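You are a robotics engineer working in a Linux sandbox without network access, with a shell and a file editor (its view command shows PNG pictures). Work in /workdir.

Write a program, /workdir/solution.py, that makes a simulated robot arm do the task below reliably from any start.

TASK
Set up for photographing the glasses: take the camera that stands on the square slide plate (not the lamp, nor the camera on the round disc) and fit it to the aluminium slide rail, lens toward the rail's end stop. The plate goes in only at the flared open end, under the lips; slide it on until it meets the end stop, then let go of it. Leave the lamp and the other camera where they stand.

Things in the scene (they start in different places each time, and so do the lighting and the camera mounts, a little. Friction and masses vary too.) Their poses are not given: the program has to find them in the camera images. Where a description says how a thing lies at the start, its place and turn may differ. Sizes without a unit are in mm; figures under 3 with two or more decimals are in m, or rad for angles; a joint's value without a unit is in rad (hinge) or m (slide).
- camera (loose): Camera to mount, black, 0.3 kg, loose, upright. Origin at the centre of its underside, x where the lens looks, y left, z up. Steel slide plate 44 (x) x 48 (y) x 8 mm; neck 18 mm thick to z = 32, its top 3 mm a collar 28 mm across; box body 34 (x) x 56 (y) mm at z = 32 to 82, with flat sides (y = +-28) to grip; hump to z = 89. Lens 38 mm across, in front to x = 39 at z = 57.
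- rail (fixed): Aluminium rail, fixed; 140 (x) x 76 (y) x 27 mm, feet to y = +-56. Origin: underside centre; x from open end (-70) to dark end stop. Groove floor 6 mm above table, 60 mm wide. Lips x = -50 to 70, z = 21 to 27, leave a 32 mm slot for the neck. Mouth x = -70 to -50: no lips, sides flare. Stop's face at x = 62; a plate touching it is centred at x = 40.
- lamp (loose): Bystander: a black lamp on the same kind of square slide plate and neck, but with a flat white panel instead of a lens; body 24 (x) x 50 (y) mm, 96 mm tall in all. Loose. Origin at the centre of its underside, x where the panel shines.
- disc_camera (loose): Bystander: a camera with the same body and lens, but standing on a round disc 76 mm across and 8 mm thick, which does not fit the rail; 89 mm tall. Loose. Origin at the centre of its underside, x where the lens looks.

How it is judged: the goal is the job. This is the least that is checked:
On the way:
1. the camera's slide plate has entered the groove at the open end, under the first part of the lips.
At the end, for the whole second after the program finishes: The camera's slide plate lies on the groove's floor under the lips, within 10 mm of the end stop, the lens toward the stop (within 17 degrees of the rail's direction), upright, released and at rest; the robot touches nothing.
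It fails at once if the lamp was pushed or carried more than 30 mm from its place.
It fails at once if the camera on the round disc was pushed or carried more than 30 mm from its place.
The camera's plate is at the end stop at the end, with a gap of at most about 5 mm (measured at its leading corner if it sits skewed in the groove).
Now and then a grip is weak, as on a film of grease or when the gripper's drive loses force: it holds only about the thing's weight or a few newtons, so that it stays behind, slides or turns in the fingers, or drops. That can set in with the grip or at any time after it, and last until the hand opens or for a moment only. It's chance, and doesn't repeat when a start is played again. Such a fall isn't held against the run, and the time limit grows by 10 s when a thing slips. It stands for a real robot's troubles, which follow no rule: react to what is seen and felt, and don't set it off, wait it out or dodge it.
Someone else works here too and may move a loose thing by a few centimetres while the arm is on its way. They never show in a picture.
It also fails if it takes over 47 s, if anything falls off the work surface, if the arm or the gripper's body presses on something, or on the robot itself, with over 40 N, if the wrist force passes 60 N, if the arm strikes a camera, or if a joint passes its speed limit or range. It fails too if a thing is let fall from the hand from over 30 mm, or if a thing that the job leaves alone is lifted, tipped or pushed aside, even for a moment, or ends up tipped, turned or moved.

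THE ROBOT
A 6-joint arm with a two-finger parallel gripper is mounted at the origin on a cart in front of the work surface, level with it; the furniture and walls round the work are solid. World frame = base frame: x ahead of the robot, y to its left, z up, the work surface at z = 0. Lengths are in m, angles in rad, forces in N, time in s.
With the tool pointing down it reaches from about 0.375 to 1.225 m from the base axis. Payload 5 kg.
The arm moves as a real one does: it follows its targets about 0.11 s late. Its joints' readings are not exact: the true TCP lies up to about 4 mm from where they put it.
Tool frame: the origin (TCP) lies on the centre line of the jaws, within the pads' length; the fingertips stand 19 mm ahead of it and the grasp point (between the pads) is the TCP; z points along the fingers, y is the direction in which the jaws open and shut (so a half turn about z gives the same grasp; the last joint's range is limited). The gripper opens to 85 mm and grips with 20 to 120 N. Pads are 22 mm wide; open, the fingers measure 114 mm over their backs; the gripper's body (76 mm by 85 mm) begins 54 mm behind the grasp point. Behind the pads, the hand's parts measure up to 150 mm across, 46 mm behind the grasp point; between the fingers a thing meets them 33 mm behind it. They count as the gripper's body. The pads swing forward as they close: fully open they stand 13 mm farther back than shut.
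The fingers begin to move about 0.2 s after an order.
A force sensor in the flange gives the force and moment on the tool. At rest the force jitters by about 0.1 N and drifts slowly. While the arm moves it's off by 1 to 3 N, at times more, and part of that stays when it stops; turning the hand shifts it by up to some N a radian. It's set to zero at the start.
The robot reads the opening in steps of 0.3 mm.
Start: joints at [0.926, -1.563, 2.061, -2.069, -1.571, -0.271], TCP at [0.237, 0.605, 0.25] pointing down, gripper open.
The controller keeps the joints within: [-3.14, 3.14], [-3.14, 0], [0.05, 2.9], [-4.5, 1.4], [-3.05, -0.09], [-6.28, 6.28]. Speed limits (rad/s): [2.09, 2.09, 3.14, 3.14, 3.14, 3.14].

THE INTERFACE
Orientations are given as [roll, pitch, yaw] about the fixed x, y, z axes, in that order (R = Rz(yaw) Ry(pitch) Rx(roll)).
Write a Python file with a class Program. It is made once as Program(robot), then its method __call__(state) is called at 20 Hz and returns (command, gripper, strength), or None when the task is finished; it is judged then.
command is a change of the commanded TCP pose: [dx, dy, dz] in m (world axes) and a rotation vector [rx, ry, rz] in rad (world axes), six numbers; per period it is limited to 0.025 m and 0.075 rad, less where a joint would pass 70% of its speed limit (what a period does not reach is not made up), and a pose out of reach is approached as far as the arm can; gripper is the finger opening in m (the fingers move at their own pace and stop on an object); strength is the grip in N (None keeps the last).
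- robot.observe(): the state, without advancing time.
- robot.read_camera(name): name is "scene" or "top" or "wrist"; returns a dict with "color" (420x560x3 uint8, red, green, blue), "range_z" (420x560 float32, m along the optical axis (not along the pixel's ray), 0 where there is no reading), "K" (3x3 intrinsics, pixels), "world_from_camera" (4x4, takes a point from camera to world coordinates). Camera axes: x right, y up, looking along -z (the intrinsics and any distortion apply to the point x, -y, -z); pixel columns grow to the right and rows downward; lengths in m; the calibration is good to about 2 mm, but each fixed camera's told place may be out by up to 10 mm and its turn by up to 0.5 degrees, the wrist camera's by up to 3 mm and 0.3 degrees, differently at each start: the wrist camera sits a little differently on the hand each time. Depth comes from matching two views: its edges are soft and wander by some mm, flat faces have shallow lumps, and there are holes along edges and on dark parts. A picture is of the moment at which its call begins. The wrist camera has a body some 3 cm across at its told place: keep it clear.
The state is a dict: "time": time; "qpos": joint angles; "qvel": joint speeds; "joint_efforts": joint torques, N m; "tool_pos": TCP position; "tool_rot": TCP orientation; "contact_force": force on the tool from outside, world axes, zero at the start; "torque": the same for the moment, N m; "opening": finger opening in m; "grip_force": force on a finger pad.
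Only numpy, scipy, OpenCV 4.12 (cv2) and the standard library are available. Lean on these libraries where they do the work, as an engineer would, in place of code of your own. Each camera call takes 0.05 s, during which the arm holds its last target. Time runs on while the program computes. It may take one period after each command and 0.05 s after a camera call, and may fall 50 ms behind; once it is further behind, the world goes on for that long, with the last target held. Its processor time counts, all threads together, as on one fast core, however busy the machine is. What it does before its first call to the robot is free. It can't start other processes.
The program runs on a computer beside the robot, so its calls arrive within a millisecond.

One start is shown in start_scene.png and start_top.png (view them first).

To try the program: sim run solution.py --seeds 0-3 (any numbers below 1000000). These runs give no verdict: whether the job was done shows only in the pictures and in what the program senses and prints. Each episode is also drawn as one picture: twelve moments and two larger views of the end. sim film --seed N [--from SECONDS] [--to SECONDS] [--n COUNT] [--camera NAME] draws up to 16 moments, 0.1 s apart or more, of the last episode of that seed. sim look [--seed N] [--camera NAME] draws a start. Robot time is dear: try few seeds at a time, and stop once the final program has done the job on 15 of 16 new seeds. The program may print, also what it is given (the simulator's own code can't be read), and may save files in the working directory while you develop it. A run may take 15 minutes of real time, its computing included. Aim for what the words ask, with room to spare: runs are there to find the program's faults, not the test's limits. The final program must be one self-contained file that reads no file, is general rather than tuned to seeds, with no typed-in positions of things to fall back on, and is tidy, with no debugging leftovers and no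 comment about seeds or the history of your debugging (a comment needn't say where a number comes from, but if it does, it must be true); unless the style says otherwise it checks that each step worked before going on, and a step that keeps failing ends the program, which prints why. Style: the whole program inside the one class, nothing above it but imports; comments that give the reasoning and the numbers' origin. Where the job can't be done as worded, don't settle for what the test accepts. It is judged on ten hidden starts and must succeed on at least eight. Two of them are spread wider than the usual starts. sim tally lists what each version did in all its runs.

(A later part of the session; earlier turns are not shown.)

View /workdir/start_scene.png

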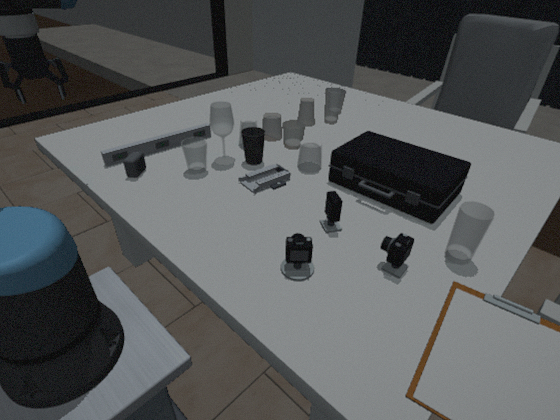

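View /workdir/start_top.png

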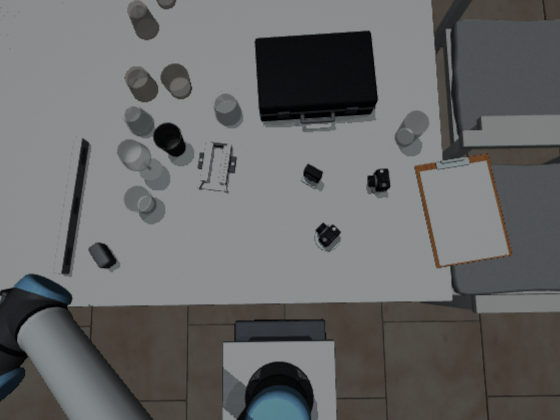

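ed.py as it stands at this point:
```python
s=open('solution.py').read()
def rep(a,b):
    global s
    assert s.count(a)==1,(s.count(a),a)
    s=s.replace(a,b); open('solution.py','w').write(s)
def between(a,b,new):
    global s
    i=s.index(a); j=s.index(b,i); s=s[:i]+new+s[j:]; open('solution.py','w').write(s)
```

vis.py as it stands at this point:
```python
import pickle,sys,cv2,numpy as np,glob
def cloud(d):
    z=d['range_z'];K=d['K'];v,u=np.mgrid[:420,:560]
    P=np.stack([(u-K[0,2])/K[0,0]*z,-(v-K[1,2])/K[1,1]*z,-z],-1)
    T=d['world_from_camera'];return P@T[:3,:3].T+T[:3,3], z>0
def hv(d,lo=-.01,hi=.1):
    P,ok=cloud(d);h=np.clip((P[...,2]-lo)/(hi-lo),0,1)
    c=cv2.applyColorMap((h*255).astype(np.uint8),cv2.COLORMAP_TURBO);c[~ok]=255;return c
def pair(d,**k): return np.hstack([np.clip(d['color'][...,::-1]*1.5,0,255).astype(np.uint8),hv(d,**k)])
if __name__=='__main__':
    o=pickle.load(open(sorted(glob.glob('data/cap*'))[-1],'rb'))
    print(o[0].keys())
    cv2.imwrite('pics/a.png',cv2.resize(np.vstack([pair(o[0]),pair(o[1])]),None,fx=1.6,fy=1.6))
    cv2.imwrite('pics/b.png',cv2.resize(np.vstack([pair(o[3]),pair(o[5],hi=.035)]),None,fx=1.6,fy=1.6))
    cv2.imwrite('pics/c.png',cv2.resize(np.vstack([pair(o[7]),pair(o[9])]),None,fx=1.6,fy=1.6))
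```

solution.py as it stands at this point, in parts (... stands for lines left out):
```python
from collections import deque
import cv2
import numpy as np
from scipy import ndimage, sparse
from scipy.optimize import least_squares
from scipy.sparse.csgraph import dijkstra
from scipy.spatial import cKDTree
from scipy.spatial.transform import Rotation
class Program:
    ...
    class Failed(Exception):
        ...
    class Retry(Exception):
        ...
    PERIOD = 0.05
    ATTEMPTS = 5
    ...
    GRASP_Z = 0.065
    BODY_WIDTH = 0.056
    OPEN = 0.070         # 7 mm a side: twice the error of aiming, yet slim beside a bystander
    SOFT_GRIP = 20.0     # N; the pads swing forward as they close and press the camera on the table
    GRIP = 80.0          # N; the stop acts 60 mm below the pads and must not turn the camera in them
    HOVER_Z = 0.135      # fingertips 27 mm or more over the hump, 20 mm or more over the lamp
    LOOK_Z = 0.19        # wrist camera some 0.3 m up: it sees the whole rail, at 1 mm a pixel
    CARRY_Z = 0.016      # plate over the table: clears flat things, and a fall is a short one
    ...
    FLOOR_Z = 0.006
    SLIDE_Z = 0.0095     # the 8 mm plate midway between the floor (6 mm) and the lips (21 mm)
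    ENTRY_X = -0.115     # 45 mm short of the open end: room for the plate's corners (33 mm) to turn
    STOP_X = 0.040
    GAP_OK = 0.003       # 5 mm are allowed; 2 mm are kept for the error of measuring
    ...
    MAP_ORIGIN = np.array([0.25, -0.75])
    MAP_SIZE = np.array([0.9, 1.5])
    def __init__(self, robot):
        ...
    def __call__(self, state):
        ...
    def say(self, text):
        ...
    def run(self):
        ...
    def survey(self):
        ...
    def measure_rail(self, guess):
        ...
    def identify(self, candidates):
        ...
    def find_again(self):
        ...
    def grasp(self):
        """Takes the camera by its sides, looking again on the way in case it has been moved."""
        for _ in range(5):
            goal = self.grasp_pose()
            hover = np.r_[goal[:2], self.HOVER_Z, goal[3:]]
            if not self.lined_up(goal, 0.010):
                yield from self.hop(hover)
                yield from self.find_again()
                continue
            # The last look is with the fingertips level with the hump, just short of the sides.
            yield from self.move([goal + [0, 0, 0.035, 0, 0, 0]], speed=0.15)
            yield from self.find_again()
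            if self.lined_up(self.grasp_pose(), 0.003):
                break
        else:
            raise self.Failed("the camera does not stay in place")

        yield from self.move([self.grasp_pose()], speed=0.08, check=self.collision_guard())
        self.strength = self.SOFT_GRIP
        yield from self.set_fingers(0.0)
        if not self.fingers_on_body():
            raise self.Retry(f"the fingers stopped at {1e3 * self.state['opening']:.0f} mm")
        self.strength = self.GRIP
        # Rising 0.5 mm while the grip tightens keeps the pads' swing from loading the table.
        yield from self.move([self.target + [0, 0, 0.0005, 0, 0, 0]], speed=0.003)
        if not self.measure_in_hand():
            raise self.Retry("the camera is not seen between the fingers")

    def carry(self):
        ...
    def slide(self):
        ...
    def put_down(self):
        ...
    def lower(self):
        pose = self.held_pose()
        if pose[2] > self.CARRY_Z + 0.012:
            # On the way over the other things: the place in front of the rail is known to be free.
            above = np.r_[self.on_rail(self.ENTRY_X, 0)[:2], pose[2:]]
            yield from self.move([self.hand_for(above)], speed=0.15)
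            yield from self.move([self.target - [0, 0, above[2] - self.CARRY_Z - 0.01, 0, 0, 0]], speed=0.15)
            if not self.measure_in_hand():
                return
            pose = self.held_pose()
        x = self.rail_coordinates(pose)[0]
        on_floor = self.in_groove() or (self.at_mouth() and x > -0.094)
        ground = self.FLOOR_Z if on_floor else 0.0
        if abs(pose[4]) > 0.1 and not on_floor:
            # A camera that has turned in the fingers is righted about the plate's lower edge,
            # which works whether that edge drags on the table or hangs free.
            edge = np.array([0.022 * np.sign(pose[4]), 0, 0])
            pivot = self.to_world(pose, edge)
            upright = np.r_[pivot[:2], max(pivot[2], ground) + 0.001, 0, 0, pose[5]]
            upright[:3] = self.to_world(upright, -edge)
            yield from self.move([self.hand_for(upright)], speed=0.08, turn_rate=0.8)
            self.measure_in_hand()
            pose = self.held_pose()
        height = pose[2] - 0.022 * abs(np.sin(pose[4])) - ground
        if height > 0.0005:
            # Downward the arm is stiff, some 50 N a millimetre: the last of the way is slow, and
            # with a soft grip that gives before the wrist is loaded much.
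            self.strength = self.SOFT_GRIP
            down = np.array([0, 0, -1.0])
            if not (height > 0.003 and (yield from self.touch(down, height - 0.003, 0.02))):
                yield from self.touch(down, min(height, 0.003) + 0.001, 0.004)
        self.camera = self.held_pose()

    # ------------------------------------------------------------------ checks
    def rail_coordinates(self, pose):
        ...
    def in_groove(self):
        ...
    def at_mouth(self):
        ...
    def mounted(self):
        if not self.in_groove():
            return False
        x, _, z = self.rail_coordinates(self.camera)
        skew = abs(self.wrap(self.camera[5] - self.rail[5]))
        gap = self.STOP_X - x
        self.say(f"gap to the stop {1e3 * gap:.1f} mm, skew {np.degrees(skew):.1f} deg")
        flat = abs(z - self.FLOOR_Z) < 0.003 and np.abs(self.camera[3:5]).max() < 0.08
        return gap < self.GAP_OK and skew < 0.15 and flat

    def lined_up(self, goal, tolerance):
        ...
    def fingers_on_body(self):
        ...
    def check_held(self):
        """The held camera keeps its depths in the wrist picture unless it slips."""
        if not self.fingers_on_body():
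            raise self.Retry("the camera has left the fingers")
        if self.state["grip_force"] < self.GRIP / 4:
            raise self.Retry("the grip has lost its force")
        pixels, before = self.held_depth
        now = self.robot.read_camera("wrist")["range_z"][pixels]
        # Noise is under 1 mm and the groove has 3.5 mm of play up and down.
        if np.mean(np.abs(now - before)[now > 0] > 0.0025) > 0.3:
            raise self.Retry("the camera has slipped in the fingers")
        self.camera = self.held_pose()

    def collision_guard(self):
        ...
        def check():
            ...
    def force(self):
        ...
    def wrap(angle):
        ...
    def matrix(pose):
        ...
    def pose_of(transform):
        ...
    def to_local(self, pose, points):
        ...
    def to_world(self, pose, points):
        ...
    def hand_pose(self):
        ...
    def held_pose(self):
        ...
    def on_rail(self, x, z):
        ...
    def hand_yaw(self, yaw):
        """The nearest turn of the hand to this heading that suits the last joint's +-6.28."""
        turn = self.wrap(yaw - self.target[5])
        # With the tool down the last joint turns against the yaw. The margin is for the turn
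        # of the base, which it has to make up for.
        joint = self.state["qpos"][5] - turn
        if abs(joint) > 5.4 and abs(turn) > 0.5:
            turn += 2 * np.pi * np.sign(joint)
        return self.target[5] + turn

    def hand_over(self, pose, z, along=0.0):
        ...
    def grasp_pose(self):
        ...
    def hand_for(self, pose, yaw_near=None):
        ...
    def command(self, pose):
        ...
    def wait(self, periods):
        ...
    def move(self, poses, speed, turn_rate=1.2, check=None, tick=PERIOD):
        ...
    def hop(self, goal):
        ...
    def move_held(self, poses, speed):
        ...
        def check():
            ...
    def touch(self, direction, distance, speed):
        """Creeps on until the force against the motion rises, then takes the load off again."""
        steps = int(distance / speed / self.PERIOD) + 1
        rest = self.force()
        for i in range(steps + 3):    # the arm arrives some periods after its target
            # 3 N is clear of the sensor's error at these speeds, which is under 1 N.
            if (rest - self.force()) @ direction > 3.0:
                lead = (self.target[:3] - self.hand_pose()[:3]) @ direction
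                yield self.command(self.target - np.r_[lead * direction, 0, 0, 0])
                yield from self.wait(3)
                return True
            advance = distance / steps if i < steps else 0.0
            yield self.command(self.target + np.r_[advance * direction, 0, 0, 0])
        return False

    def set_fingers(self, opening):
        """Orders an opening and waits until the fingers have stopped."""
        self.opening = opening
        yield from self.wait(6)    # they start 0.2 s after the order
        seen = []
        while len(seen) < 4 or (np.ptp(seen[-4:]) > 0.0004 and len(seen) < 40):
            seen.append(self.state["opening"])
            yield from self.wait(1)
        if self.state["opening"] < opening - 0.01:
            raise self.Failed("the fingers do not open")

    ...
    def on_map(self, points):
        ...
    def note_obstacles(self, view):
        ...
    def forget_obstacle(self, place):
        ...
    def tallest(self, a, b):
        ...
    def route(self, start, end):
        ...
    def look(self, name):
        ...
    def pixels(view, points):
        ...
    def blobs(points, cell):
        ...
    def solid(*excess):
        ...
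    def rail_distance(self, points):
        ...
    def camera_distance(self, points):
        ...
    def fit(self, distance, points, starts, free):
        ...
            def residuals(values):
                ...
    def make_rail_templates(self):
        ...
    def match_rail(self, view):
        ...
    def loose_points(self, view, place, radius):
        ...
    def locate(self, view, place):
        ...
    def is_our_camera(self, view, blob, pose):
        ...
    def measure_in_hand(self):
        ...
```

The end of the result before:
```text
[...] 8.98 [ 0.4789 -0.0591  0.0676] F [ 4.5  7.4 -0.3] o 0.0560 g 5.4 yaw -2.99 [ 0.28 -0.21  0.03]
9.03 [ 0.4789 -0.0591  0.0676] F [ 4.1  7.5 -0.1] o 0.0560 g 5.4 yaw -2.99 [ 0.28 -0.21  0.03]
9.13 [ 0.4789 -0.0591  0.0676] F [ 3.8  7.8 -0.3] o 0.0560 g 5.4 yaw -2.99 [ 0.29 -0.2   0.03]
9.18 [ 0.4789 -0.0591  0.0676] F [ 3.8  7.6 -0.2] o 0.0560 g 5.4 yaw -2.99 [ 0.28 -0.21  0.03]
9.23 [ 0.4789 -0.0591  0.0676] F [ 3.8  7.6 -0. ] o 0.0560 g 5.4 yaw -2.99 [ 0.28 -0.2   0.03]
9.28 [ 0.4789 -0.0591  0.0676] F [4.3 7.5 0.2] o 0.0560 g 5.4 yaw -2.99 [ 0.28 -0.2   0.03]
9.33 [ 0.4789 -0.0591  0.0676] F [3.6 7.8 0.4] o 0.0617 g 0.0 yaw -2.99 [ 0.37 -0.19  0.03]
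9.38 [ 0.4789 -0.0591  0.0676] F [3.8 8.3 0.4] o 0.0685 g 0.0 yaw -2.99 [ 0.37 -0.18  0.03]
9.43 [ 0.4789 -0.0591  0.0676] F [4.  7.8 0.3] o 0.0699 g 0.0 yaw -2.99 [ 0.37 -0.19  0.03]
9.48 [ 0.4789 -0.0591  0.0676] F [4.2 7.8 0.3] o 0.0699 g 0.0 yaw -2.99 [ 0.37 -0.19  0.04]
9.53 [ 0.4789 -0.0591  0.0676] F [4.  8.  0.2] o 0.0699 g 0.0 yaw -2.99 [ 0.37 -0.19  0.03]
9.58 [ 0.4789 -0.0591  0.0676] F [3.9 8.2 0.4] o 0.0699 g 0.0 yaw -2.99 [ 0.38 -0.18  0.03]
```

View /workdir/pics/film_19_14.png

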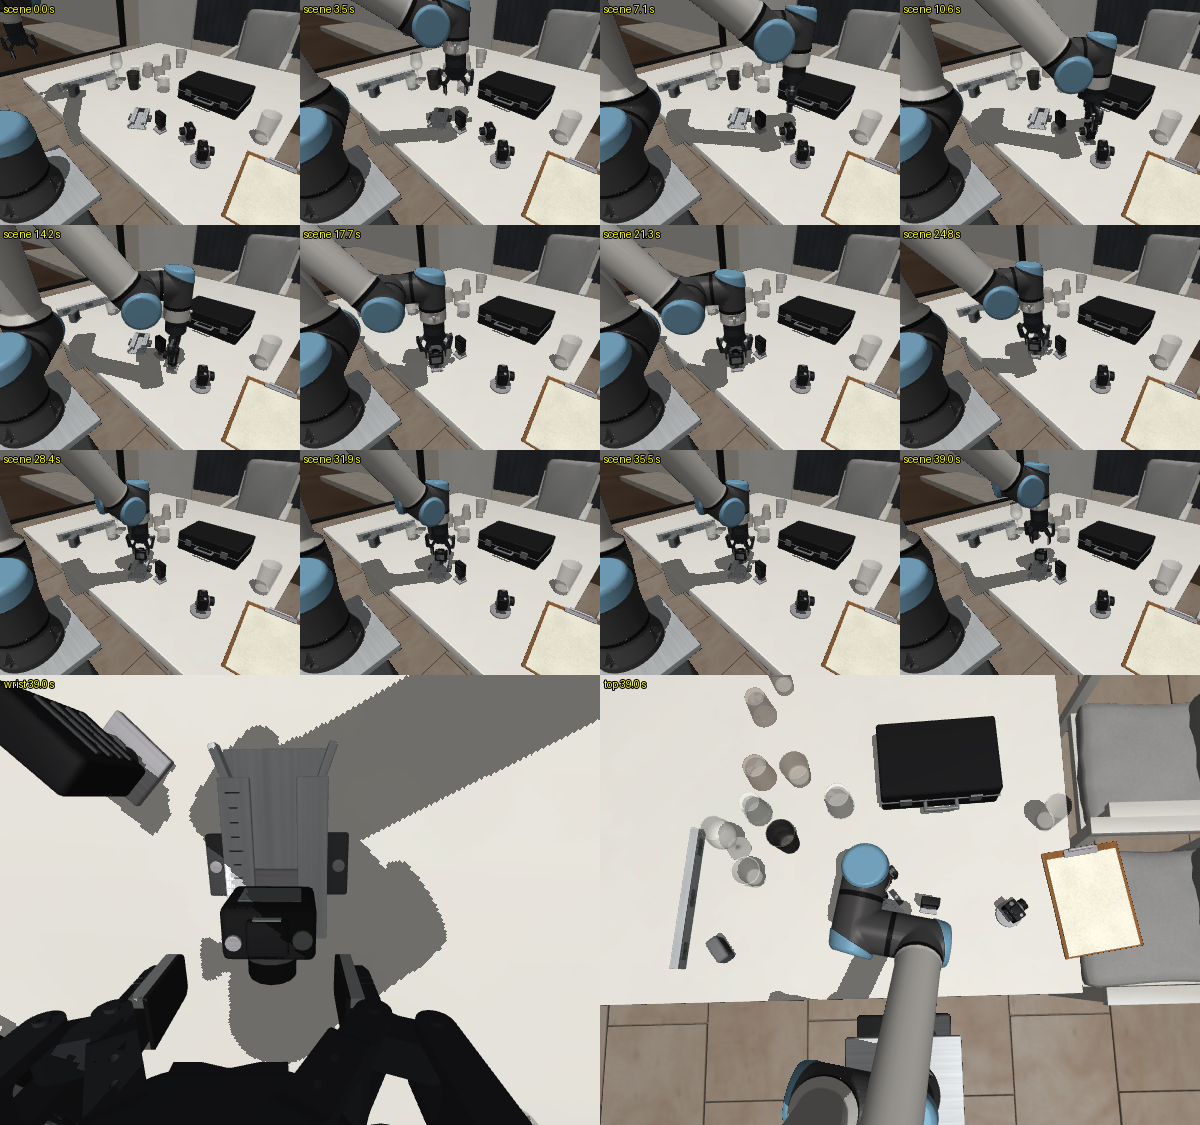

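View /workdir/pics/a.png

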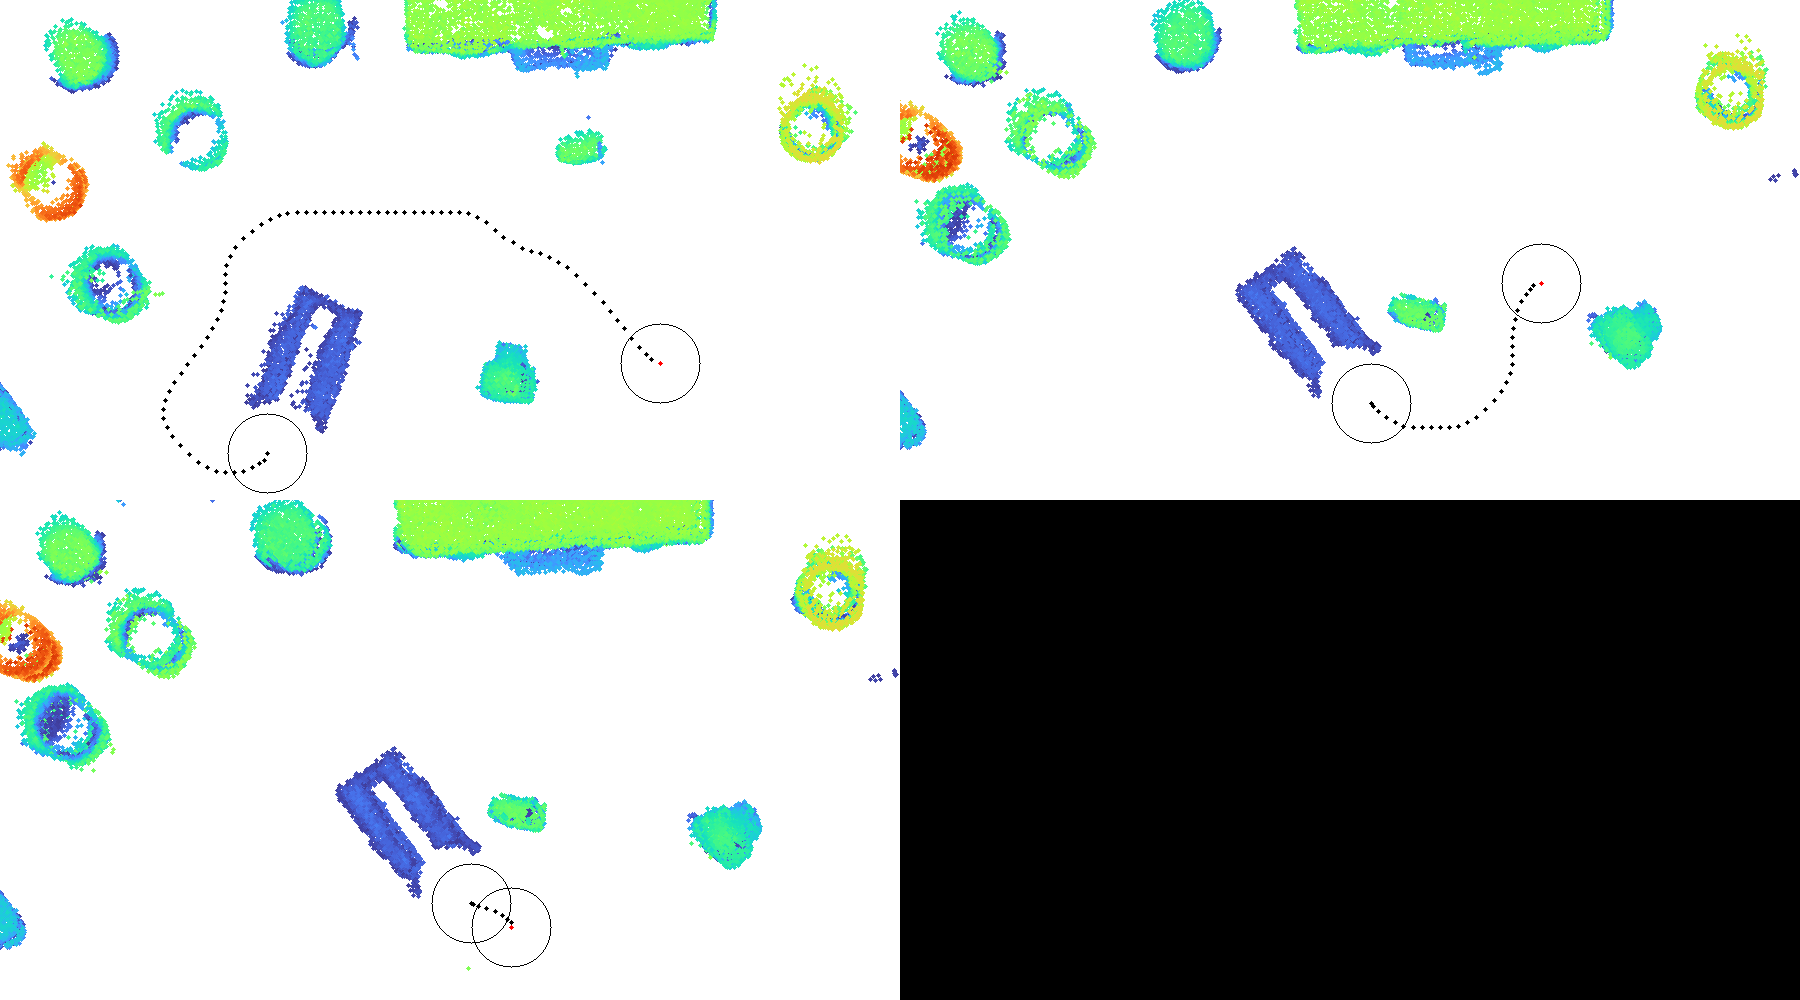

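```bash
cd /workdir; python3 - <<'E'
from ed import *
between("            # Downward the arm is stiff","        self.camera = self.held_pose()\n\n    # ---",'''            # Downward the arm is stiff, tens of newtons a millimetre, so the last 3 mm are slowest.
            down = np.array([0, 0, -1.0])
            if not (height > 0.004 and (yield from self.touch(down, height - 0.003, 0.01))):
                yield from self.touch(down, min(height, 0.004) + 0.0005, 0.004)
''')
rep('''        rest = self.force()
        for i in range(steps + 3):    # the arm arrives some periods after its target
            # 3 N is clear of the sensor's error at these speeds, which is under 1 N.
            if (rest - self.force()) @ direction > 3.0:
''','''        force, moment = self.force(), np.array(self.state["torque"])
        for i in range(steps + 3):    # the arm arrives some periods after its target
            # At these speeds the force is off by up to 1 N and the moment by up to 0.1 N m. The
            # plate is 0.3 m below the sensor, so the moment shows a sideways push of about 1 N.
            if ((force - self.force()) @ direction > 3.0
                    or np.linalg.norm(self.state["torque"] - moment) > 0.35):
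''')
rep("        self.strength = self.SOFT_GRIP\n        yield from self.set_fingers(0.0)","        yield from self.set_fingers(0.0)")
rep('''        self.opening = opening
''','''        self.opening, self.strength = opening, self.SOFT_GRIP
''')
rep('''        # With the tool down the last joint turns against the yaw. The margin is for the turn
        # of the base, which it has to make up for.
        joint = self.state["qpos"][5] - turn
        if abs(joint) > 5.4 and abs(turn) > 0.5:''','''        # With the tool down the last joint turns against the yaw. A large turn leaves a margin
        # for the small corrections that follow it.
        joint = self.state["qpos"][5] - turn
        if abs(joint) > (5.9 if abs(turn) > 0.3 else 6.2):''')
rep('''        return gap < self.GAP_OK and''','''        # Another push takes 7 s. Too near the limit of 47 s for that, the allowed 5 mm will do.
        allowed = self.GAP_OK if self.state["time"] < 39 else 0.005
        return gap < allowed and''')
E
python3 - <<'E'
from vis import *
from solution import Program
f,L,rail=pickle.load(open('data/run632474.pkl','rb'))
class R:
    d=f[0]
    def observe(s): return s.d['st']
    def read_camera(s,n): return s.d
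r=R();p=Program(r)
for d in f[3:9]:
    if d['name']!='wrist':continue
    r.d=d;v=p.look('wrist');Q=p.to_local(p.hand_pose(),v['points'][v['smooth']])
    Q=Q[(abs(Q[:,0])<.03)&(abs(Q[:,1])<.09)]
    print('%.3f'%d['st']['opening'],[(int(z*1e3),int(1e3*np.percentile(abs(Q[(abs(Q[:,2]-z)<.002)][:,1]),99))) for z in np.arange(.02,-.06,-.006) if (abs(Q[:,2]-z)<.002).sum()>10])
E
cat solution.py
```

```text
0.070 [(8, 38), (1, 45), (-4, 46), (-9, 47), (-16, 47), (-22, 42), (-28, 42), (-34, 59), (-39, 64), (-46, 65), (-52, 65), (-57, 65)]
0.070 [(8, 41), (1, 46), (-4, 47), (-9, 47), (-16, 47), (-22, 40), (-28, 42), (-34, 59), (-39, 64), (-46, 65), (-52, 65), (-57, 65)]
0.070 [(20, 26), (14, 24), (8, 36), (1, 46), (-4, 47), (-9, 47), (-16, 47), (-22, 41), (-28, 42), (-34, 59), (-39, 64), (-46, 65), (-52, 65), (-57, 65)]
0.055 [(20, 25), (14, 25), (8, 33), (1, 39), (-4, 39), (-9, 39), (-16, 32), (-22, 31), (-28, 48), (-34, 57), (-39, 58), (-46, 60), (-52, 61), (-57, 61)]
from collections import deque

import cv2
import numpy as np
from scipy import ndimage, sparse
from scipy.optimize import least_squares
from scipy.sparse.csgraph import dijkstra
from scipy.spatial import cKDTree
from scipy.spatial.transform import Rotation


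class Program:
    """Fits the camera on the square plate to the slide rail.

    The top camera gives the rough layout. Everything that needs precision is measured with the
    wrist camera, by fitting the described shapes to its depth. The rail and the held camera are
    measured with the hand turned the same way and at nearly the same place, so the errors of
    the arm and of the wrist camera's mount are alike in both and cancel.

    A pose is [x, y, z, roll, pitch, yaw] in m and rad, with z counted from the table as last seen.
    Steps are generators that yield one command per period.
    """

    class Failed(Exception):
        """A step cannot be done; the program ends."""

    class Retry(Exception):
        """This grasp has gone wrong; the camera is put down and taken anew."""

    PERIOD = 0.05
    ATTEMPTS = 5

    # The hand meets a thing 33 mm behind the grasp point and the hump ends at 89 mm: gripping at
    # 65 mm leaves 9 mm over the hump and has the pads on the flat sides.
    GRASP_Z = 0.065
    BODY_WIDTH = 0.056
    OPEN = 0.070         # 7 mm a side: twice the error of aiming, yet slim beside a bystander
    SOFT_GRIP = 20.0     # N; the pads swing forward as they close and press the camera on the table
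    GRIP = 80.0          # N; the stop acts 60 mm below the pads and must not turn the camera in them
    HOVER_Z = 0.135      # fingertips 27 mm or more over the hump, 20 mm or more over the lamp
    LOOK_Z = 0.19        # wrist camera some 0.3 m up: it sees the whole rail, at 1 mm a pixel
    CARRY_Z = 0.016      # plate over the table: clears flat things, and a fall is a short one

    # Places of the plate's centre in the rail's frame.
    FLOOR_Z = 0.006
    SLIDE_Z = 0.0095     # the 8 mm plate midway between the floor (6 mm) and the lips (21 mm)
    ENTRY_X = -0.115     # 45 mm short of the open end: room for the plate's corners (33 mm) to turn
    STOP_X = 0.040
    GAP_OK = 0.003       # 5 mm are allowed; 2 mm are kept for the error of measuring

    # Map of the table for the search and for routes: the arm's reach in front of the base.
    MAP_ORIGIN = np.array([0.25, -0.75])
    MAP_SIZE = np.array([0.9, 1.5])

    def __init__(self, robot):
        self.robot = robot
        self.rail_templates = self.make_rail_templates()
        self.state = robot.observe()
        self.target = np.r_[self.state["tool_pos"], np.pi, 0.0, self.state["tool_rot"][2]]
        self.table_z = 0.0       # the table's height by the arm's own readings
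        self.opening, self.strength = self.OPEN, self.SOFT_GRIP
        self.rail = None         # pose of the rail
        self.camera = None       # pose of the camera to mount, as last seen
        self.in_hand = None      # its transform in the tool frame while it is held
        self.held_depth = None   # its pixels in the wrist picture, and their depths
        self.on_table = None     # points on the table
        self.obstacles = np.empty((0, 3))    # points on everything else that stands on it
        self.steps = self.run()

    def __call__(self, state):
        self.state = state
        try:
            return next(self.steps, None)
        except self.Failed as why:
            self.say(f"giving up: {why}")
            return None

    def say(self, text):
        print(f"[{self.robot.observe()['time']:5.1f} s] {text}")

    # ------------------------------------------------------------------ the job

    def run(self):
        rail_guess, candidates = self.survey()
        yield from self.measure_rail(rail_guess)
        yield from self.identify(candidates)
        for _ in range(self.ATTEMPTS):
            try:
                yield from self.grasp()
                if not self.in_groove():
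                    yield from self.carry()
                yield from self.slide()
            except self.Retry as why:
                self.say(f"trying again: {why}")
            yield from self.put_down()
            yield from self.find_again()
            if self.mounted():
                self.say("done: the camera stands at the end stop")
                return
        raise self.Failed(f"the camera is not at the end stop after {self.ATTEMPTS} attempts")

    def survey(self):
        """Rough pose of the rail, and places of things the size of a camera, likeliest first."""
        view = self.look("top")
        points = view["points"][view["valid"]]
        self.on_table = points[np.abs(points[:, 2]) < 0.01][::3, :2]
        self.note_obstacles(view)
        candidates = []
        for blob in self.blobs(points[self.on_map(points) & (points[:, 2] > 0.06)], 0.004):
            top = np.percentile(blob[:, 2], 90)
            sides = np.sort(cv2.minAreaRect(blob[:, :2].astype(np.float32))[1])
            # From above, body and lens fill 56 x 56 mm and most of the top is 82 to 89 mm high.
            misfit = np.abs(sides - 0.056).sum() + 2 * abs(top - 0.086)
            place = blob[:, :2].mean(axis=0)
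            if misfit < 0.09 and np.linalg.norm(place) > 0.375:
                # The cameras are black and the glasses mostly pale: dark things come first.
                shade = np.median(view["grey"][self.pixels(view, blob)]) / np.median(view["grey"])
                candidates.append((misfit + 0.1 * shade, place))
        candidates.sort(key=lambda c: c[0])
        return self.match_rail(view), [place for _, place in candidates[:5]]

    def measure_rail(self, guess):
        """Measures the rail with the hand turned as it will be for the slide."""
        for _ in range(3):
            yield from self.hop(self.hand_over(guess, self.LOOK_Z, along=0.01))
            view = self.look("wrist")
            points = view["points"][view["smooth"]]
            near = np.linalg.norm(points[:, :2] - guess[:2], axis=1) < 0.095
            points = points[near & (points[:, 2] > 0.014) & (points[:, 2] < 0.032)]
            if len(points) < 300:
                continue
            starts = [guess, guess + [0, 0, 0, 0, 0, np.pi]]
            pose, share = self.fit(self.rail_distance, points, starts, [0, 1, 5])
            as_expected = abs(self.wrap(pose[5] - guess[5])) < 0.3
            if share > 0.7 and as_expected:
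                self.rail = pose
                self.say(f"rail at {pose[:2].round(3)}, heading {np.degrees(pose[5]):.0f} deg")
                return
            guess = pose
        raise self.Failed("the rail cannot be made out")

    def identify(self, candidates):
        """Looks at the candidates until one has the camera's body, a lens and no disc."""
        for place in candidates * 2:
            # The wrist camera is 77 mm out along the tool's x. With the hand 20 mm back from the
            # thing it looks down at a slant, sees the base, and the fingers hide nothing.
            yaw = self.target[5]
            xy = place - 0.02 * np.array([np.cos(yaw), np.sin(yaw)])
            yield from self.hop(np.r_[xy, self.LOOK_Z, np.pi, 0, yaw])
            view = self.look("wrist")
            self.note_obstacles(view)
            pose = self.locate(view, place)
            if pose is not None:
                self.camera = pose
                self.say(f"camera at {pose[:2].round(3)}, heading {np.degrees(pose[5]):.0f} deg")
                self.forget_obstacle(min(candidates, key=lambda c: np.linalg.norm(c - pose[:2])))
                self.forget_obstacle(pose[:2])
                return
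        raise self.Failed("no camera on a square plate is to be seen")

    def find_again(self):
        """Updates the camera's pose from where the hand is, or else from higher up."""
        for height in (None, self.LOOK_Z, self.LOOK_Z + 0.05):
            if height:
                yield from self.hop(self.hand_over(self.camera, height, along=0.02))
            pose = self.locate(self.look("wrist"), self.camera[:2])
            if pose is not None:
                self.camera = pose
                return
        raise self.Failed("the camera is lost or has fallen over")

    def grasp(self):
        """Takes the camera by its sides, looking again on the way in case it has been moved."""
        for _ in range(5):
            goal = self.grasp_pose()
            hover = np.r_[goal[:2], self.HOVER_Z, goal[3:]]
            if not self.lined_up(goal, 0.010):
                yield from self.hop(hover)
                yield from self.find_again()
                continue
            # The last look is with the fingertips level with the hump, just short of the sides.
            yield from self.move([goal + [0, 0, 0.035, 0, 0, 0]], speed=0.15)
            yield from self.find_again()
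            if self.lined_up(self.grasp_pose(), 0.003):
                break
        else:
            raise self.Failed("the camera does not stay in place")

        yield from self.move([self.grasp_pose()], speed=0.08, check=self.collision_guard())
        yield from self.set_fingers(0.0)
        if not self.fingers_on_body():
            raise self.Retry(f"the fingers stopped at {1e3 * self.state['opening']:.0f} mm")
        self.strength = self.GRIP
        # Rising 0.5 mm while the grip tightens keeps the pads' swing from loading the table.
        yield from self.move([self.target + [0, 0, 0.0005, 0, 0, 0]], speed=0.003)
        if not self.measure_in_hand():
            raise self.Retry("the camera is not seen between the fingers")

    def carry(self):
        """Brings the camera in front of the open end, lens toward the stop."""
        entry = self.on_rail(self.ENTRY_X, self.CARRY_Z)
        here = self.held_pose()
        if self.at_mouth():
            # The plate may be close to the lips, so it is only raised to the height of the slide.
            raised = np.r_[here[:2], self.SLIDE_Z, 0, 0, here[5]]
            yield from self.move_held([raised, self.on_rail(self.ENTRY_X, self.SLIDE_Z)], speed=0.05)
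            return
        yield from self.move_held([np.r_[here[:2], self.CARRY_Z, 0, 0, here[5]]], speed=0.06)
        # The bystanders may have been moved since the survey.
        for name in ("top", "scene", "wrist"):
            self.note_obstacles(self.look(name))
        self.forget_obstacle(here[:2])
        route = self.route(here[:2], entry[:2])
        if route is None:
            self.say("no way round the other things: going over them")
            z = self.tallest(here[:2], entry[:2]) + 0.02
            route = np.array([[*here[:2], z, 0], [*entry[:2], z, 1], [*entry[:3], 0]])
        # The turn is spread over the part of the way that has room for it.
        legs = np.linalg.norm(np.diff(route[:, :2], axis=0), axis=1) + 1e-6
        covered = np.r_[0, np.cumsum(legs * route[1:, 3])]
        turn = self.hand_yaw(entry[5] + np.pi) - self.target[5]
        yaws = here[5] + turn * covered / covered[-1]
        yield from self.move_held(np.c_[route[:, :3], np.zeros((len(route), 2)), yaws], speed=0.13)

    def slide(self):
        """Slides the plate along the groove, clear of floor and lips, until it meets the stop."""
        if not self.measure_in_hand():
            raise self.Retry("the camera is not seen between the fingers")
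        short = self.STOP_X - 0.007
        x = min(self.rail_coordinates(self.camera)[0], short)
        yield from self.move_held([self.on_rail(x, self.SLIDE_Z)], speed=0.04)
        yield from self.move_held([self.on_rail(short, self.SLIDE_Z)], speed=0.06)
        self.check_held()
        # The stop is expected 7 mm on; 4 mm more cover the error of the measurements.
        ahead = self.matrix(self.rail)[:3, 0]
        felt = yield from self.touch(ahead, 0.011, 0.01)
        self.say("the end stop is " + ("felt" if felt else "not felt"))

    def put_down(self):
        """Stands the camera upright on what is under it, lets go and rises."""
        if self.in_hand is not None:
            yield from self.wait(3)
            if self.measure_in_hand() and self.fingers_on_body():
                yield from self.lower()
        self.in_hand = self.held_depth = None
        yield from self.set_fingers(self.OPEN)
        yield from self.move([np.r_[self.target[:2], max(self.target[2], self.HOVER_Z),
                                    self.target[3:]]], speed=0.2)

    def lower(self):
        pose = self.held_pose()
        if pose[2] > self.CARRY_Z + 0.012:
            # On the way over the other things: the place in front of the rail is known to be free.
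            above = np.r_[self.on_rail(self.ENTRY_X, 0)[:2], pose[2:]]
            yield from self.move([self.hand_for(above)], speed=0.15)
            yield from self.move([self.target - [0, 0, above[2] - self.CARRY_Z - 0.01, 0, 0, 0]], speed=0.15)
            if not self.measure_in_hand():
                return
            pose = self.held_pose()
        x = self.rail_coordinates(pose)[0]
        on_floor = self.in_groove() or (self.at_mouth() and x > -0.094)
        ground = self.FLOOR_Z if on_floor else 0.0
        if abs(pose[4]) > 0.1 and not on_floor:
            # A camera that has turned in the fingers is righted about the plate's lower edge,
            # which works whether that edge drags on the table or hangs free.
            edge = np.array([0.022 * np.sign(pose[4]), 0, 0])
            pivot = self.to_world(pose, edge)
            upright = np.r_[pivot[:2], max(pivot[2], ground) + 0.001, 0, 0, pose[5]]
            upright[:3] = self.to_world(upright, -edge)
            yield from self.move([self.hand_for(upright)], speed=0.08, turn_rate=0.8)
            self.measure_in_hand()
            pose = self.held_pose()
        height = pose[2] - 0.022 * abs(np.sin(pose[4])) - ground
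        if height > 0.0005:
            # Downward the arm is stiff, tens of newtons a millimetre, so the last 3 mm are slowest.
            down = np.array([0, 0, -1.0])
            if not (height > 0.004 and (yield from self.touch(down, height - 0.003, 0.01))):
                yield from self.touch(down, min(height, 0.004) + 0.0005, 0.004)
        self.camera = self.held_pose()

    # ------------------------------------------------------------------ checks

    def rail_coordinates(self, pose):
        return self.to_local(self.rail, pose[:3])

    def in_groove(self):
< truncated lines 291-524 >
...."""
        way = cKDTree(np.linspace(a, b, 40))
        near = way.query(self.obstacles[:, :2], distance_upper_bound=0.09)[0] < 0.09
        return self.obstacles[near, 2].max(initial=0.0)

    def route(self, start, end):
        """A low way for the carried camera between the other things, or None if it is too tight.

        Each row is x, y, z and whether there is room to turn there.
        """
        cell = 0.01
        shape = tuple((self.MAP_SIZE / cell).astype(int))
        grid = np.indices(shape).reshape(2, -1).T * cell + self.MAP_ORIGIN
        # Room that is left round the load at any heading. Lens and fingers reach 45 mm from the
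        # centre; what is taller than the lamp meets the hand (75 mm) or the wrist camera (95 mm).
        room = np.full(len(grid), 0.06)
        is_rail = self.rail_distance(self.to_local(self.rail, self.obstacles)) < 0.035
        others = self.obstacles[~(is_rail & (self.obstacles[:, 2] < 0.04))]
        for height, reach in ((0.0, 0.045), (0.11, 0.075), (0.17, 0.095)):
            points = others[others[:, 2] > height, :2]
            if len(points):
                distance = cKDTree(points).query(grid, distance_upper_bound=0.16)[0]
                room = np.minimum(room, distance - reach)
        # Only the plate, 33 mm to its corners, is low enough to meet the rail and its flare.
        x, y, _ = self.to_local(self.rail, np.c_[grid, np.zeros(len(grid))]).T
        from_rail = np.hypot(np.maximum(np.abs(x) - 0.07, 0), np.maximum(np.abs(y) - 0.05, 0)) - 0.033
        over_table = cKDTree(self.on_table).query(grid, distance_upper_bound=0.05)[0] < 0.05
        reachable = np.linalg.norm(grid, axis=1) > 0.375
        tightness = 1 - np.minimum(room, from_rail) / 0.06
        blocked = (room < 0.012) | (from_rail < 0.003)
        cost = 1 + 30 * tightness ** 3 + 30 * ~(over_table & reachable) + 1000 * tightness ** 3 * blocked

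        index = np.arange(len(grid)).reshape(shape)
        pairs = [(index[:-1], index[1:], 1.0), (index[:, :-1], index[:, 1:], 1.0),
                 (index[:-1, :-1], index[1:, 1:], 1.414), (index[:-1, 1:], index[1:, :-1], 1.414)]
        tails, heads, weights = (np.concatenate(part) for part in zip(
            *[(a.ravel(), b.ravel(), (length * (cost[a] + cost[b])).ravel()) for a, b, length in pairs]))
        graph = sparse.csr_matrix((weights, (tails, heads)), shape=(len(grid),) * 2)
        first, last = cKDTree(grid).query([start, end])[1]
        previous = dijkstra(graph, directed=False, indices=last, return_predecessors=True)[1]
        nodes = [first]
        while nodes[-1] != last:
            nodes.append(previous[nodes[-1]])
        # The camera may stand close to something, as long as the way leads off from it at once.
        tight = blocked[nodes]
        if tight[5:].any() or room[nodes].min() < min(room[first] - 0.002, 0.012):
            return None
        way = ndimage.uniform_filter1d(grid[nodes], 5, axis=0, mode="nearest")
        way = np.vstack([start, way, end])
        free = np.r_[False, ~ndimage.binary_dilation(tight), True]
        return np.c_[way, np.full(len(way), self.CARRY_Z), free]

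    # ------------------------------------------------------------------ pictures

    def look(self, name):
        """A picture as points, turned about the lens and shifted so that the table is z = 0."""
        picture = self.robot.read_camera(name)
        depth, K = picture["range_z"], picture["K"]
        transform = np.array(picture["world_from_camera"])
        rows, columns = np.indices(depth.shape, dtype=np.float32)
        local = np.stack([(columns - K[0, 2]) / K[0, 0] * depth,
                          (K[1, 2] - rows) / K[1, 1] * depth, -depth], axis=-1)
        valid = depth > 0

        sample = local[::5, ::5][valid[::5, ::5]] @ transform[:3, :3].T
        design = np.c_[sample[:, :2], np.ones(len(sample))]
        plane = np.array([0, 0, -transform[2, 3]])
        for band in (0.02, 0.008, 0.004, 0.003, 0.002, 0.002):
            flat = np.abs(sample[:, 2] - design @ plane) < band
            if flat.sum() < 200:
                raise self.Failed(f"the {name} camera does not see the table")
            plane = np.linalg.lstsq(design[flat], sample[flat, 2], rcond=None)[0]
        level = Rotation.from_rotvec([-plane[1], plane[0], 0]).as_matrix()
        transform[:3, :3] = level @ transform[:3, :3]
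        if name == "wrist":
            table_z = transform[2, 3] + plane[2]
            self.target[2] += self.table_z - table_z
            self.table_z = table_z
        transform[2, 3] = -plane[2]

        # At an edge the depth is smeared into points that hang in the air: a step of more than
        # 8 pixel widths within 3 pixels marks them.
        kernel = np.ones((3, 3), np.uint8)
        spread = cv2.dilate(depth, kernel) - cv2.erode(np.where(valid, depth, np.float32(9)), kernel)
        return {"points": cv2.transform(local.astype(np.float32), transform[:3]), "valid": valid,
                "smooth": valid & (spread < 0.002 + 8 * depth / K[0, 0]), "depth": depth,
                "grey": cv2.cvtColor(picture["color"], cv2.COLOR_RGB2GRAY), "K": K,
                "transform": transform, "name": name}

    @staticmethod
    def pixels(view, points):
        """Rows and columns at which the points appear, kept inside the picture."""
        local = (points - view["transform"][:3, 3]) @ view["transform"][:3, :3]
        u, v, w = view["K"] @ (local * [1, -1, -1]).T
        rows, columns = view["depth"].shape
        return (np.clip(np.rint(v / w), 0, rows - 1).astype(int),
                np.clip(np.rint(u / w), 0, columns - 1).astype(int))

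    @staticmethod
    def blobs(points, cell):
        """Groups of points that hang together as seen from above."""
        if len(points) == 0:
            return []
        cells = tuple(((points[:, :2] - points[:, :2].min(axis=0)) / cell).astype(int).T)
        taken = np.zeros([c.max() + 1 for c in cells], bool)
        taken[cells] = True
        labels = ndimage.label(taken, np.ones((3, 3)))[0][cells]
        return [points[labels == label] for label in np.flatnonzero(np.bincount(labels) > 40)]

    # ------------------------------------------------------------------ shapes

    @staticmethod
    def solid(*excess):
        """Signed distance to a solid, from how far a point lies beyond it along each axis."""
        excess = np.array(excess)
        return np.linalg.norm(np.maximum(excess, 0), axis=0) + np.minimum(excess.max(axis=0), 0)

    def rail_distance(self, points):
        x, y, z = points[:, 0], np.abs(points[:, 1]), points[:, 2]
        lips = self.solid(np.abs(x - 0.01) - 0.06, np.abs(y - 0.027) - 0.011, np.abs(z - 0.024) - 0.003)
        walls = self.solid(np.abs(x - 0.01) - 0.06, np.abs(y - 0.034) - 0.004, z - 0.027)
        stop = self.solid(np.abs(x - 0.066) - 0.004, y - 0.038, z - 0.027)
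        floor = self.solid(np.abs(x) - 0.07, y - 0.038, z - self.FLOOR_Z)
        # The slant and height of the flared sides are read from wrist pictures.
        flare = self.solid(np.abs(x + 0.06) - 0.01, np.abs(y - 0.037 + 0.33 * (x + 0.06)) - 0.003, z - 0.02)
        return np.min([lips, walls, stop, floor, flare], axis=0)

    def camera_distance(self, points):
        x, y, z = points[:, 0], np.abs(points[:, 1]), points[:, 2]
        plate = self.solid(np.abs(x) - 0.022, y - 0.024, np.abs(z - 0.004) - 0.004)
        body = self.solid(np.abs(x) - 0.017, y - 0.028, np.abs(z - 0.057) - 0.025)
        # The hump's outline, the two dials and the slimmer front of the lens are read from wrist
        # pictures.
        hump = self.solid(np.abs(x + 0.001) - 0.012, y - 0.012, np.abs(z - 0.08) - 0.009)
        dials = self.solid(np.hypot(x - 0.003, y - 0.019) - 0.0055, np.abs(z - 0.08) - 0.005)
        radius = np.hypot(y, z - 0.057)
        ring = self.solid(np.abs(x - 0.015) - 0.008, radius - 0.019)
        lens = self.solid(np.abs(x - 0.02) - 0.019, radius - 0.0165)
        return np.min([plate, body, hump, dials, ring, lens], axis=0)

    def fit(self, distance, points, starts, free):
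        """The pose that lays a shape on the points, and the share of them within 2.5 mm of it."""
        points = points[::len(points) // 1500 + 1].astype(float)
        best = None
        for start in starts:
            def residuals(values):
                pose = start.copy()
                pose[free] = values
                return distance(self.to_local(pose, points))

            scales = np.array([1, 1, 1, 30, 30, 30.0])[free]    # a turn acts at some 33 mm
            result = least_squares(residuals, start[free], loss="soft_l1", f_scale=0.001,
                                   x_scale=0.01 * scales, ftol=1e-4, max_nfev=30)
            if best is None or result.cost < best.cost:
                best, pose = result, start.copy()
                pose[free] = result.x
        pose[3:] = self.wrap(pose[3:])
        return pose, np.mean(np.abs(best.fun) < 0.0025)

    def make_rail_templates(self):
        """Height maps of the rail with bare table round it: 4 mm cells, every 10 degrees."""
        x, y = (np.indices((51, 51)) - 25) * 0.004
        templates = []
        for yaw in np.radians(np.arange(0, 360, 10)):
            local = self.to_local(np.r_[np.zeros(5), yaw], np.c_[x.ravel(), y.ravel(), 0 * x.ravel()])
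            height = np.zeros(len(local), np.float32)
            for z in (self.FLOOR_Z, 0.027):
                height[self.rail_distance(local + [0, 0, z - 0.001]) < 0] = z
            templates.append((yaw, cv2.GaussianBlur(height.reshape(x.shape), (0, 0), 1.0)))
        return templates

    def match_rail(self, view):
        shape = tuple((self.MAP_SIZE / 0.004).astype(int))
        grid = np.indices(shape).reshape(2, -1).T * 0.004 + self.MAP_ORIGIN
        pixels = self.pixels(view, np.c_[grid, np.full(len(grid), 0.027)])
        height = np.where(view["valid"], view["points"][..., 2], 0)[pixels].reshape(shape)
        # Tall things are levelled away, so that a glass beside the rail does not spoil the match.
        tall = ndimage.binary_dilation(height > 0.04, iterations=2)
        height = np.where(tall, 0, np.maximum(height, 0)).astype(np.float32)
        matches = []
        for yaw, template in self.rail_templates:
            _, score, _, (column, row) = cv2.minMaxLoc(
                cv2.matchTemplate(height + 0.001, template, cv2.TM_CCOEFF_NORMED)
                * (cv2.blur(height, template.shape)[25:-25, 25:-25] > template.mean() / 2))
            matches.append((score, row, column, yaw))
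        score, row, column, yaw = max(matches)
        if score < 0.55:
            raise self.Failed("the rail is not to be seen")
        return np.r_[self.MAP_ORIGIN + 0.004 * np.array([row + 25, column + 25]), 0, 0, 0, self.wrap(yaw)]

    def loose_points(self, view, place, radius):
        """Points of a wrist picture near a place that are not on the table, the rail or the hand."""
        points = view["points"][view["smooth"]]
        points = points[(points[:, 2] > 0.004) & (np.linalg.norm(points[:, :2] - place, axis=1) < radius)]
        x, y, z = self.to_local(self.hand_pose(), points).T
        fingers = (np.abs(y) > self.state["opening"] / 2 - 0.004) & (np.abs(x) < 0.025) & (z < 0.025)
        a, b, c = self.to_local(self.rail, points).T
        rail = (np.abs(a) < 0.075) & (np.abs(b) < 0.06) & (c < 0.031)
        return points[~fingers & (z > -0.031) & ~rail]

    def locate(self, view, place):
        """Pose of the standing camera on the square plate nearest to a place, or None."""
        points = self.loose_points(view, place, 0.12)
        # 8 mm cells bridge the part of the lens that the body hides.
        blobs = [b for b in self.blobs(points[points[:, 2] > 0.035], 0.008) if len(b) > 500]
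        for blob in sorted(blobs, key=lambda b: np.linalg.norm(b[:, :2].mean(axis=0) - place)):
            # The hump, the highest part, is about over the centre. The heading is searched.
            top = np.percentile(blob[:, 2], 97)
            centre = blob[blob[:, 2] > top - 0.005, :2].mean(axis=0)
            few = blob[::len(blob) // 200 + 1]
            starts = [np.r_[centre, top - 0.089, 0, 0, yaw] for yaw in np.radians(np.arange(0, 360, 15))]
            starts.sort(key=lambda s: np.abs(self.camera_distance(self.to_local(s, few))).mean())
            pose, _ = self.fit(self.camera_distance, few, starts[:3], [0, 1, 2, 4, 5])
            own = points[np.abs(self.camera_distance(self.to_local(pose, points))) < 0.005]
            if len(own) < 300:
                continue
            pose, _ = self.fit(self.camera_distance, own, [pose], [0, 1, 2, 3, 4, 5])
            if self.is_our_camera(view, blob, pose):
                return pose
        return None

    def is_our_camera(self, view, blob, pose):
        local = self.to_local(pose, blob)
        on_shape = np.abs(self.camera_distance(local)) < 0.003
        on_lens = on_shape & (local[:, 0] > 0.022)
        stands = -0.004 < pose[2] < 0.016 and np.abs(pose[3:5]).max() < 0.45
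        if on_shape.mean() < 0.8 or on_lens.mean() < 0.04 or not stands:
            return False
        # Beside the square plate but within the disc's 38 mm one sees the ground or the disc's
        # top, 8 mm up.
        points = view["points"][view["smooth"]]
        x, y, z = self.to_local(pose, points[np.linalg.norm(points[:, :2] - pose[:2], axis=1) < 0.05]).T
        ring = (np.hypot(x, y) < 0.036) & ((np.abs(x) > 0.025) | (np.abs(y) > 0.027))
        ground, disc = np.sum(ring & (z < 0.004)), np.sum(ring & (np.abs(z - 0.008) < 0.003))
        return ground > 20 and ground > 2 * disc

    def measure_in_hand(self):
        """Measures how the camera sits in the fingers; False if it is not there."""
        view = self.look("wrist")
        hand = self.hand_pose()
        start = self.camera if self.in_hand is None else self.held_pose()
        points = self.loose_points(view, hand[:2], 0.075)
        points = points[np.abs(self.to_local(hand, points)[:, 1]) < 0.033]
        if len(points) < 500:
            return False
        # The pads leave it free only to slide along them and to turn about their axis.
        starts = [self.pose_of(self.matrix(start) @ self.matrix(np.array([0, 0, self.GRASP_Z, 0, pitch, 0]))
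                               @ self.matrix(np.array([0, 0, -self.GRASP_Z, 0, 0, 0])))
                  for pitch in (0, -0.5, 0.5)]
        pose, share = self.fit(self.camera_distance, points, starts[:1], [0, 1, 2, 4, 5])
        if share < 0.85:
            pose, share = self.fit(self.camera_distance, points, starts, [0, 1, 2, 4, 5])
        if share < 0.7:
            return False
        self.camera = pose
        self.in_hand = np.linalg.inv(self.matrix(hand)) @ self.matrix(pose)
        local = self.to_local(pose, points)
        pixels = self.pixels(view, points[np.abs(self.camera_distance(local)) < 0.002])
        self.held_depth = pixels, view["depth"][pixels]
        return True
```

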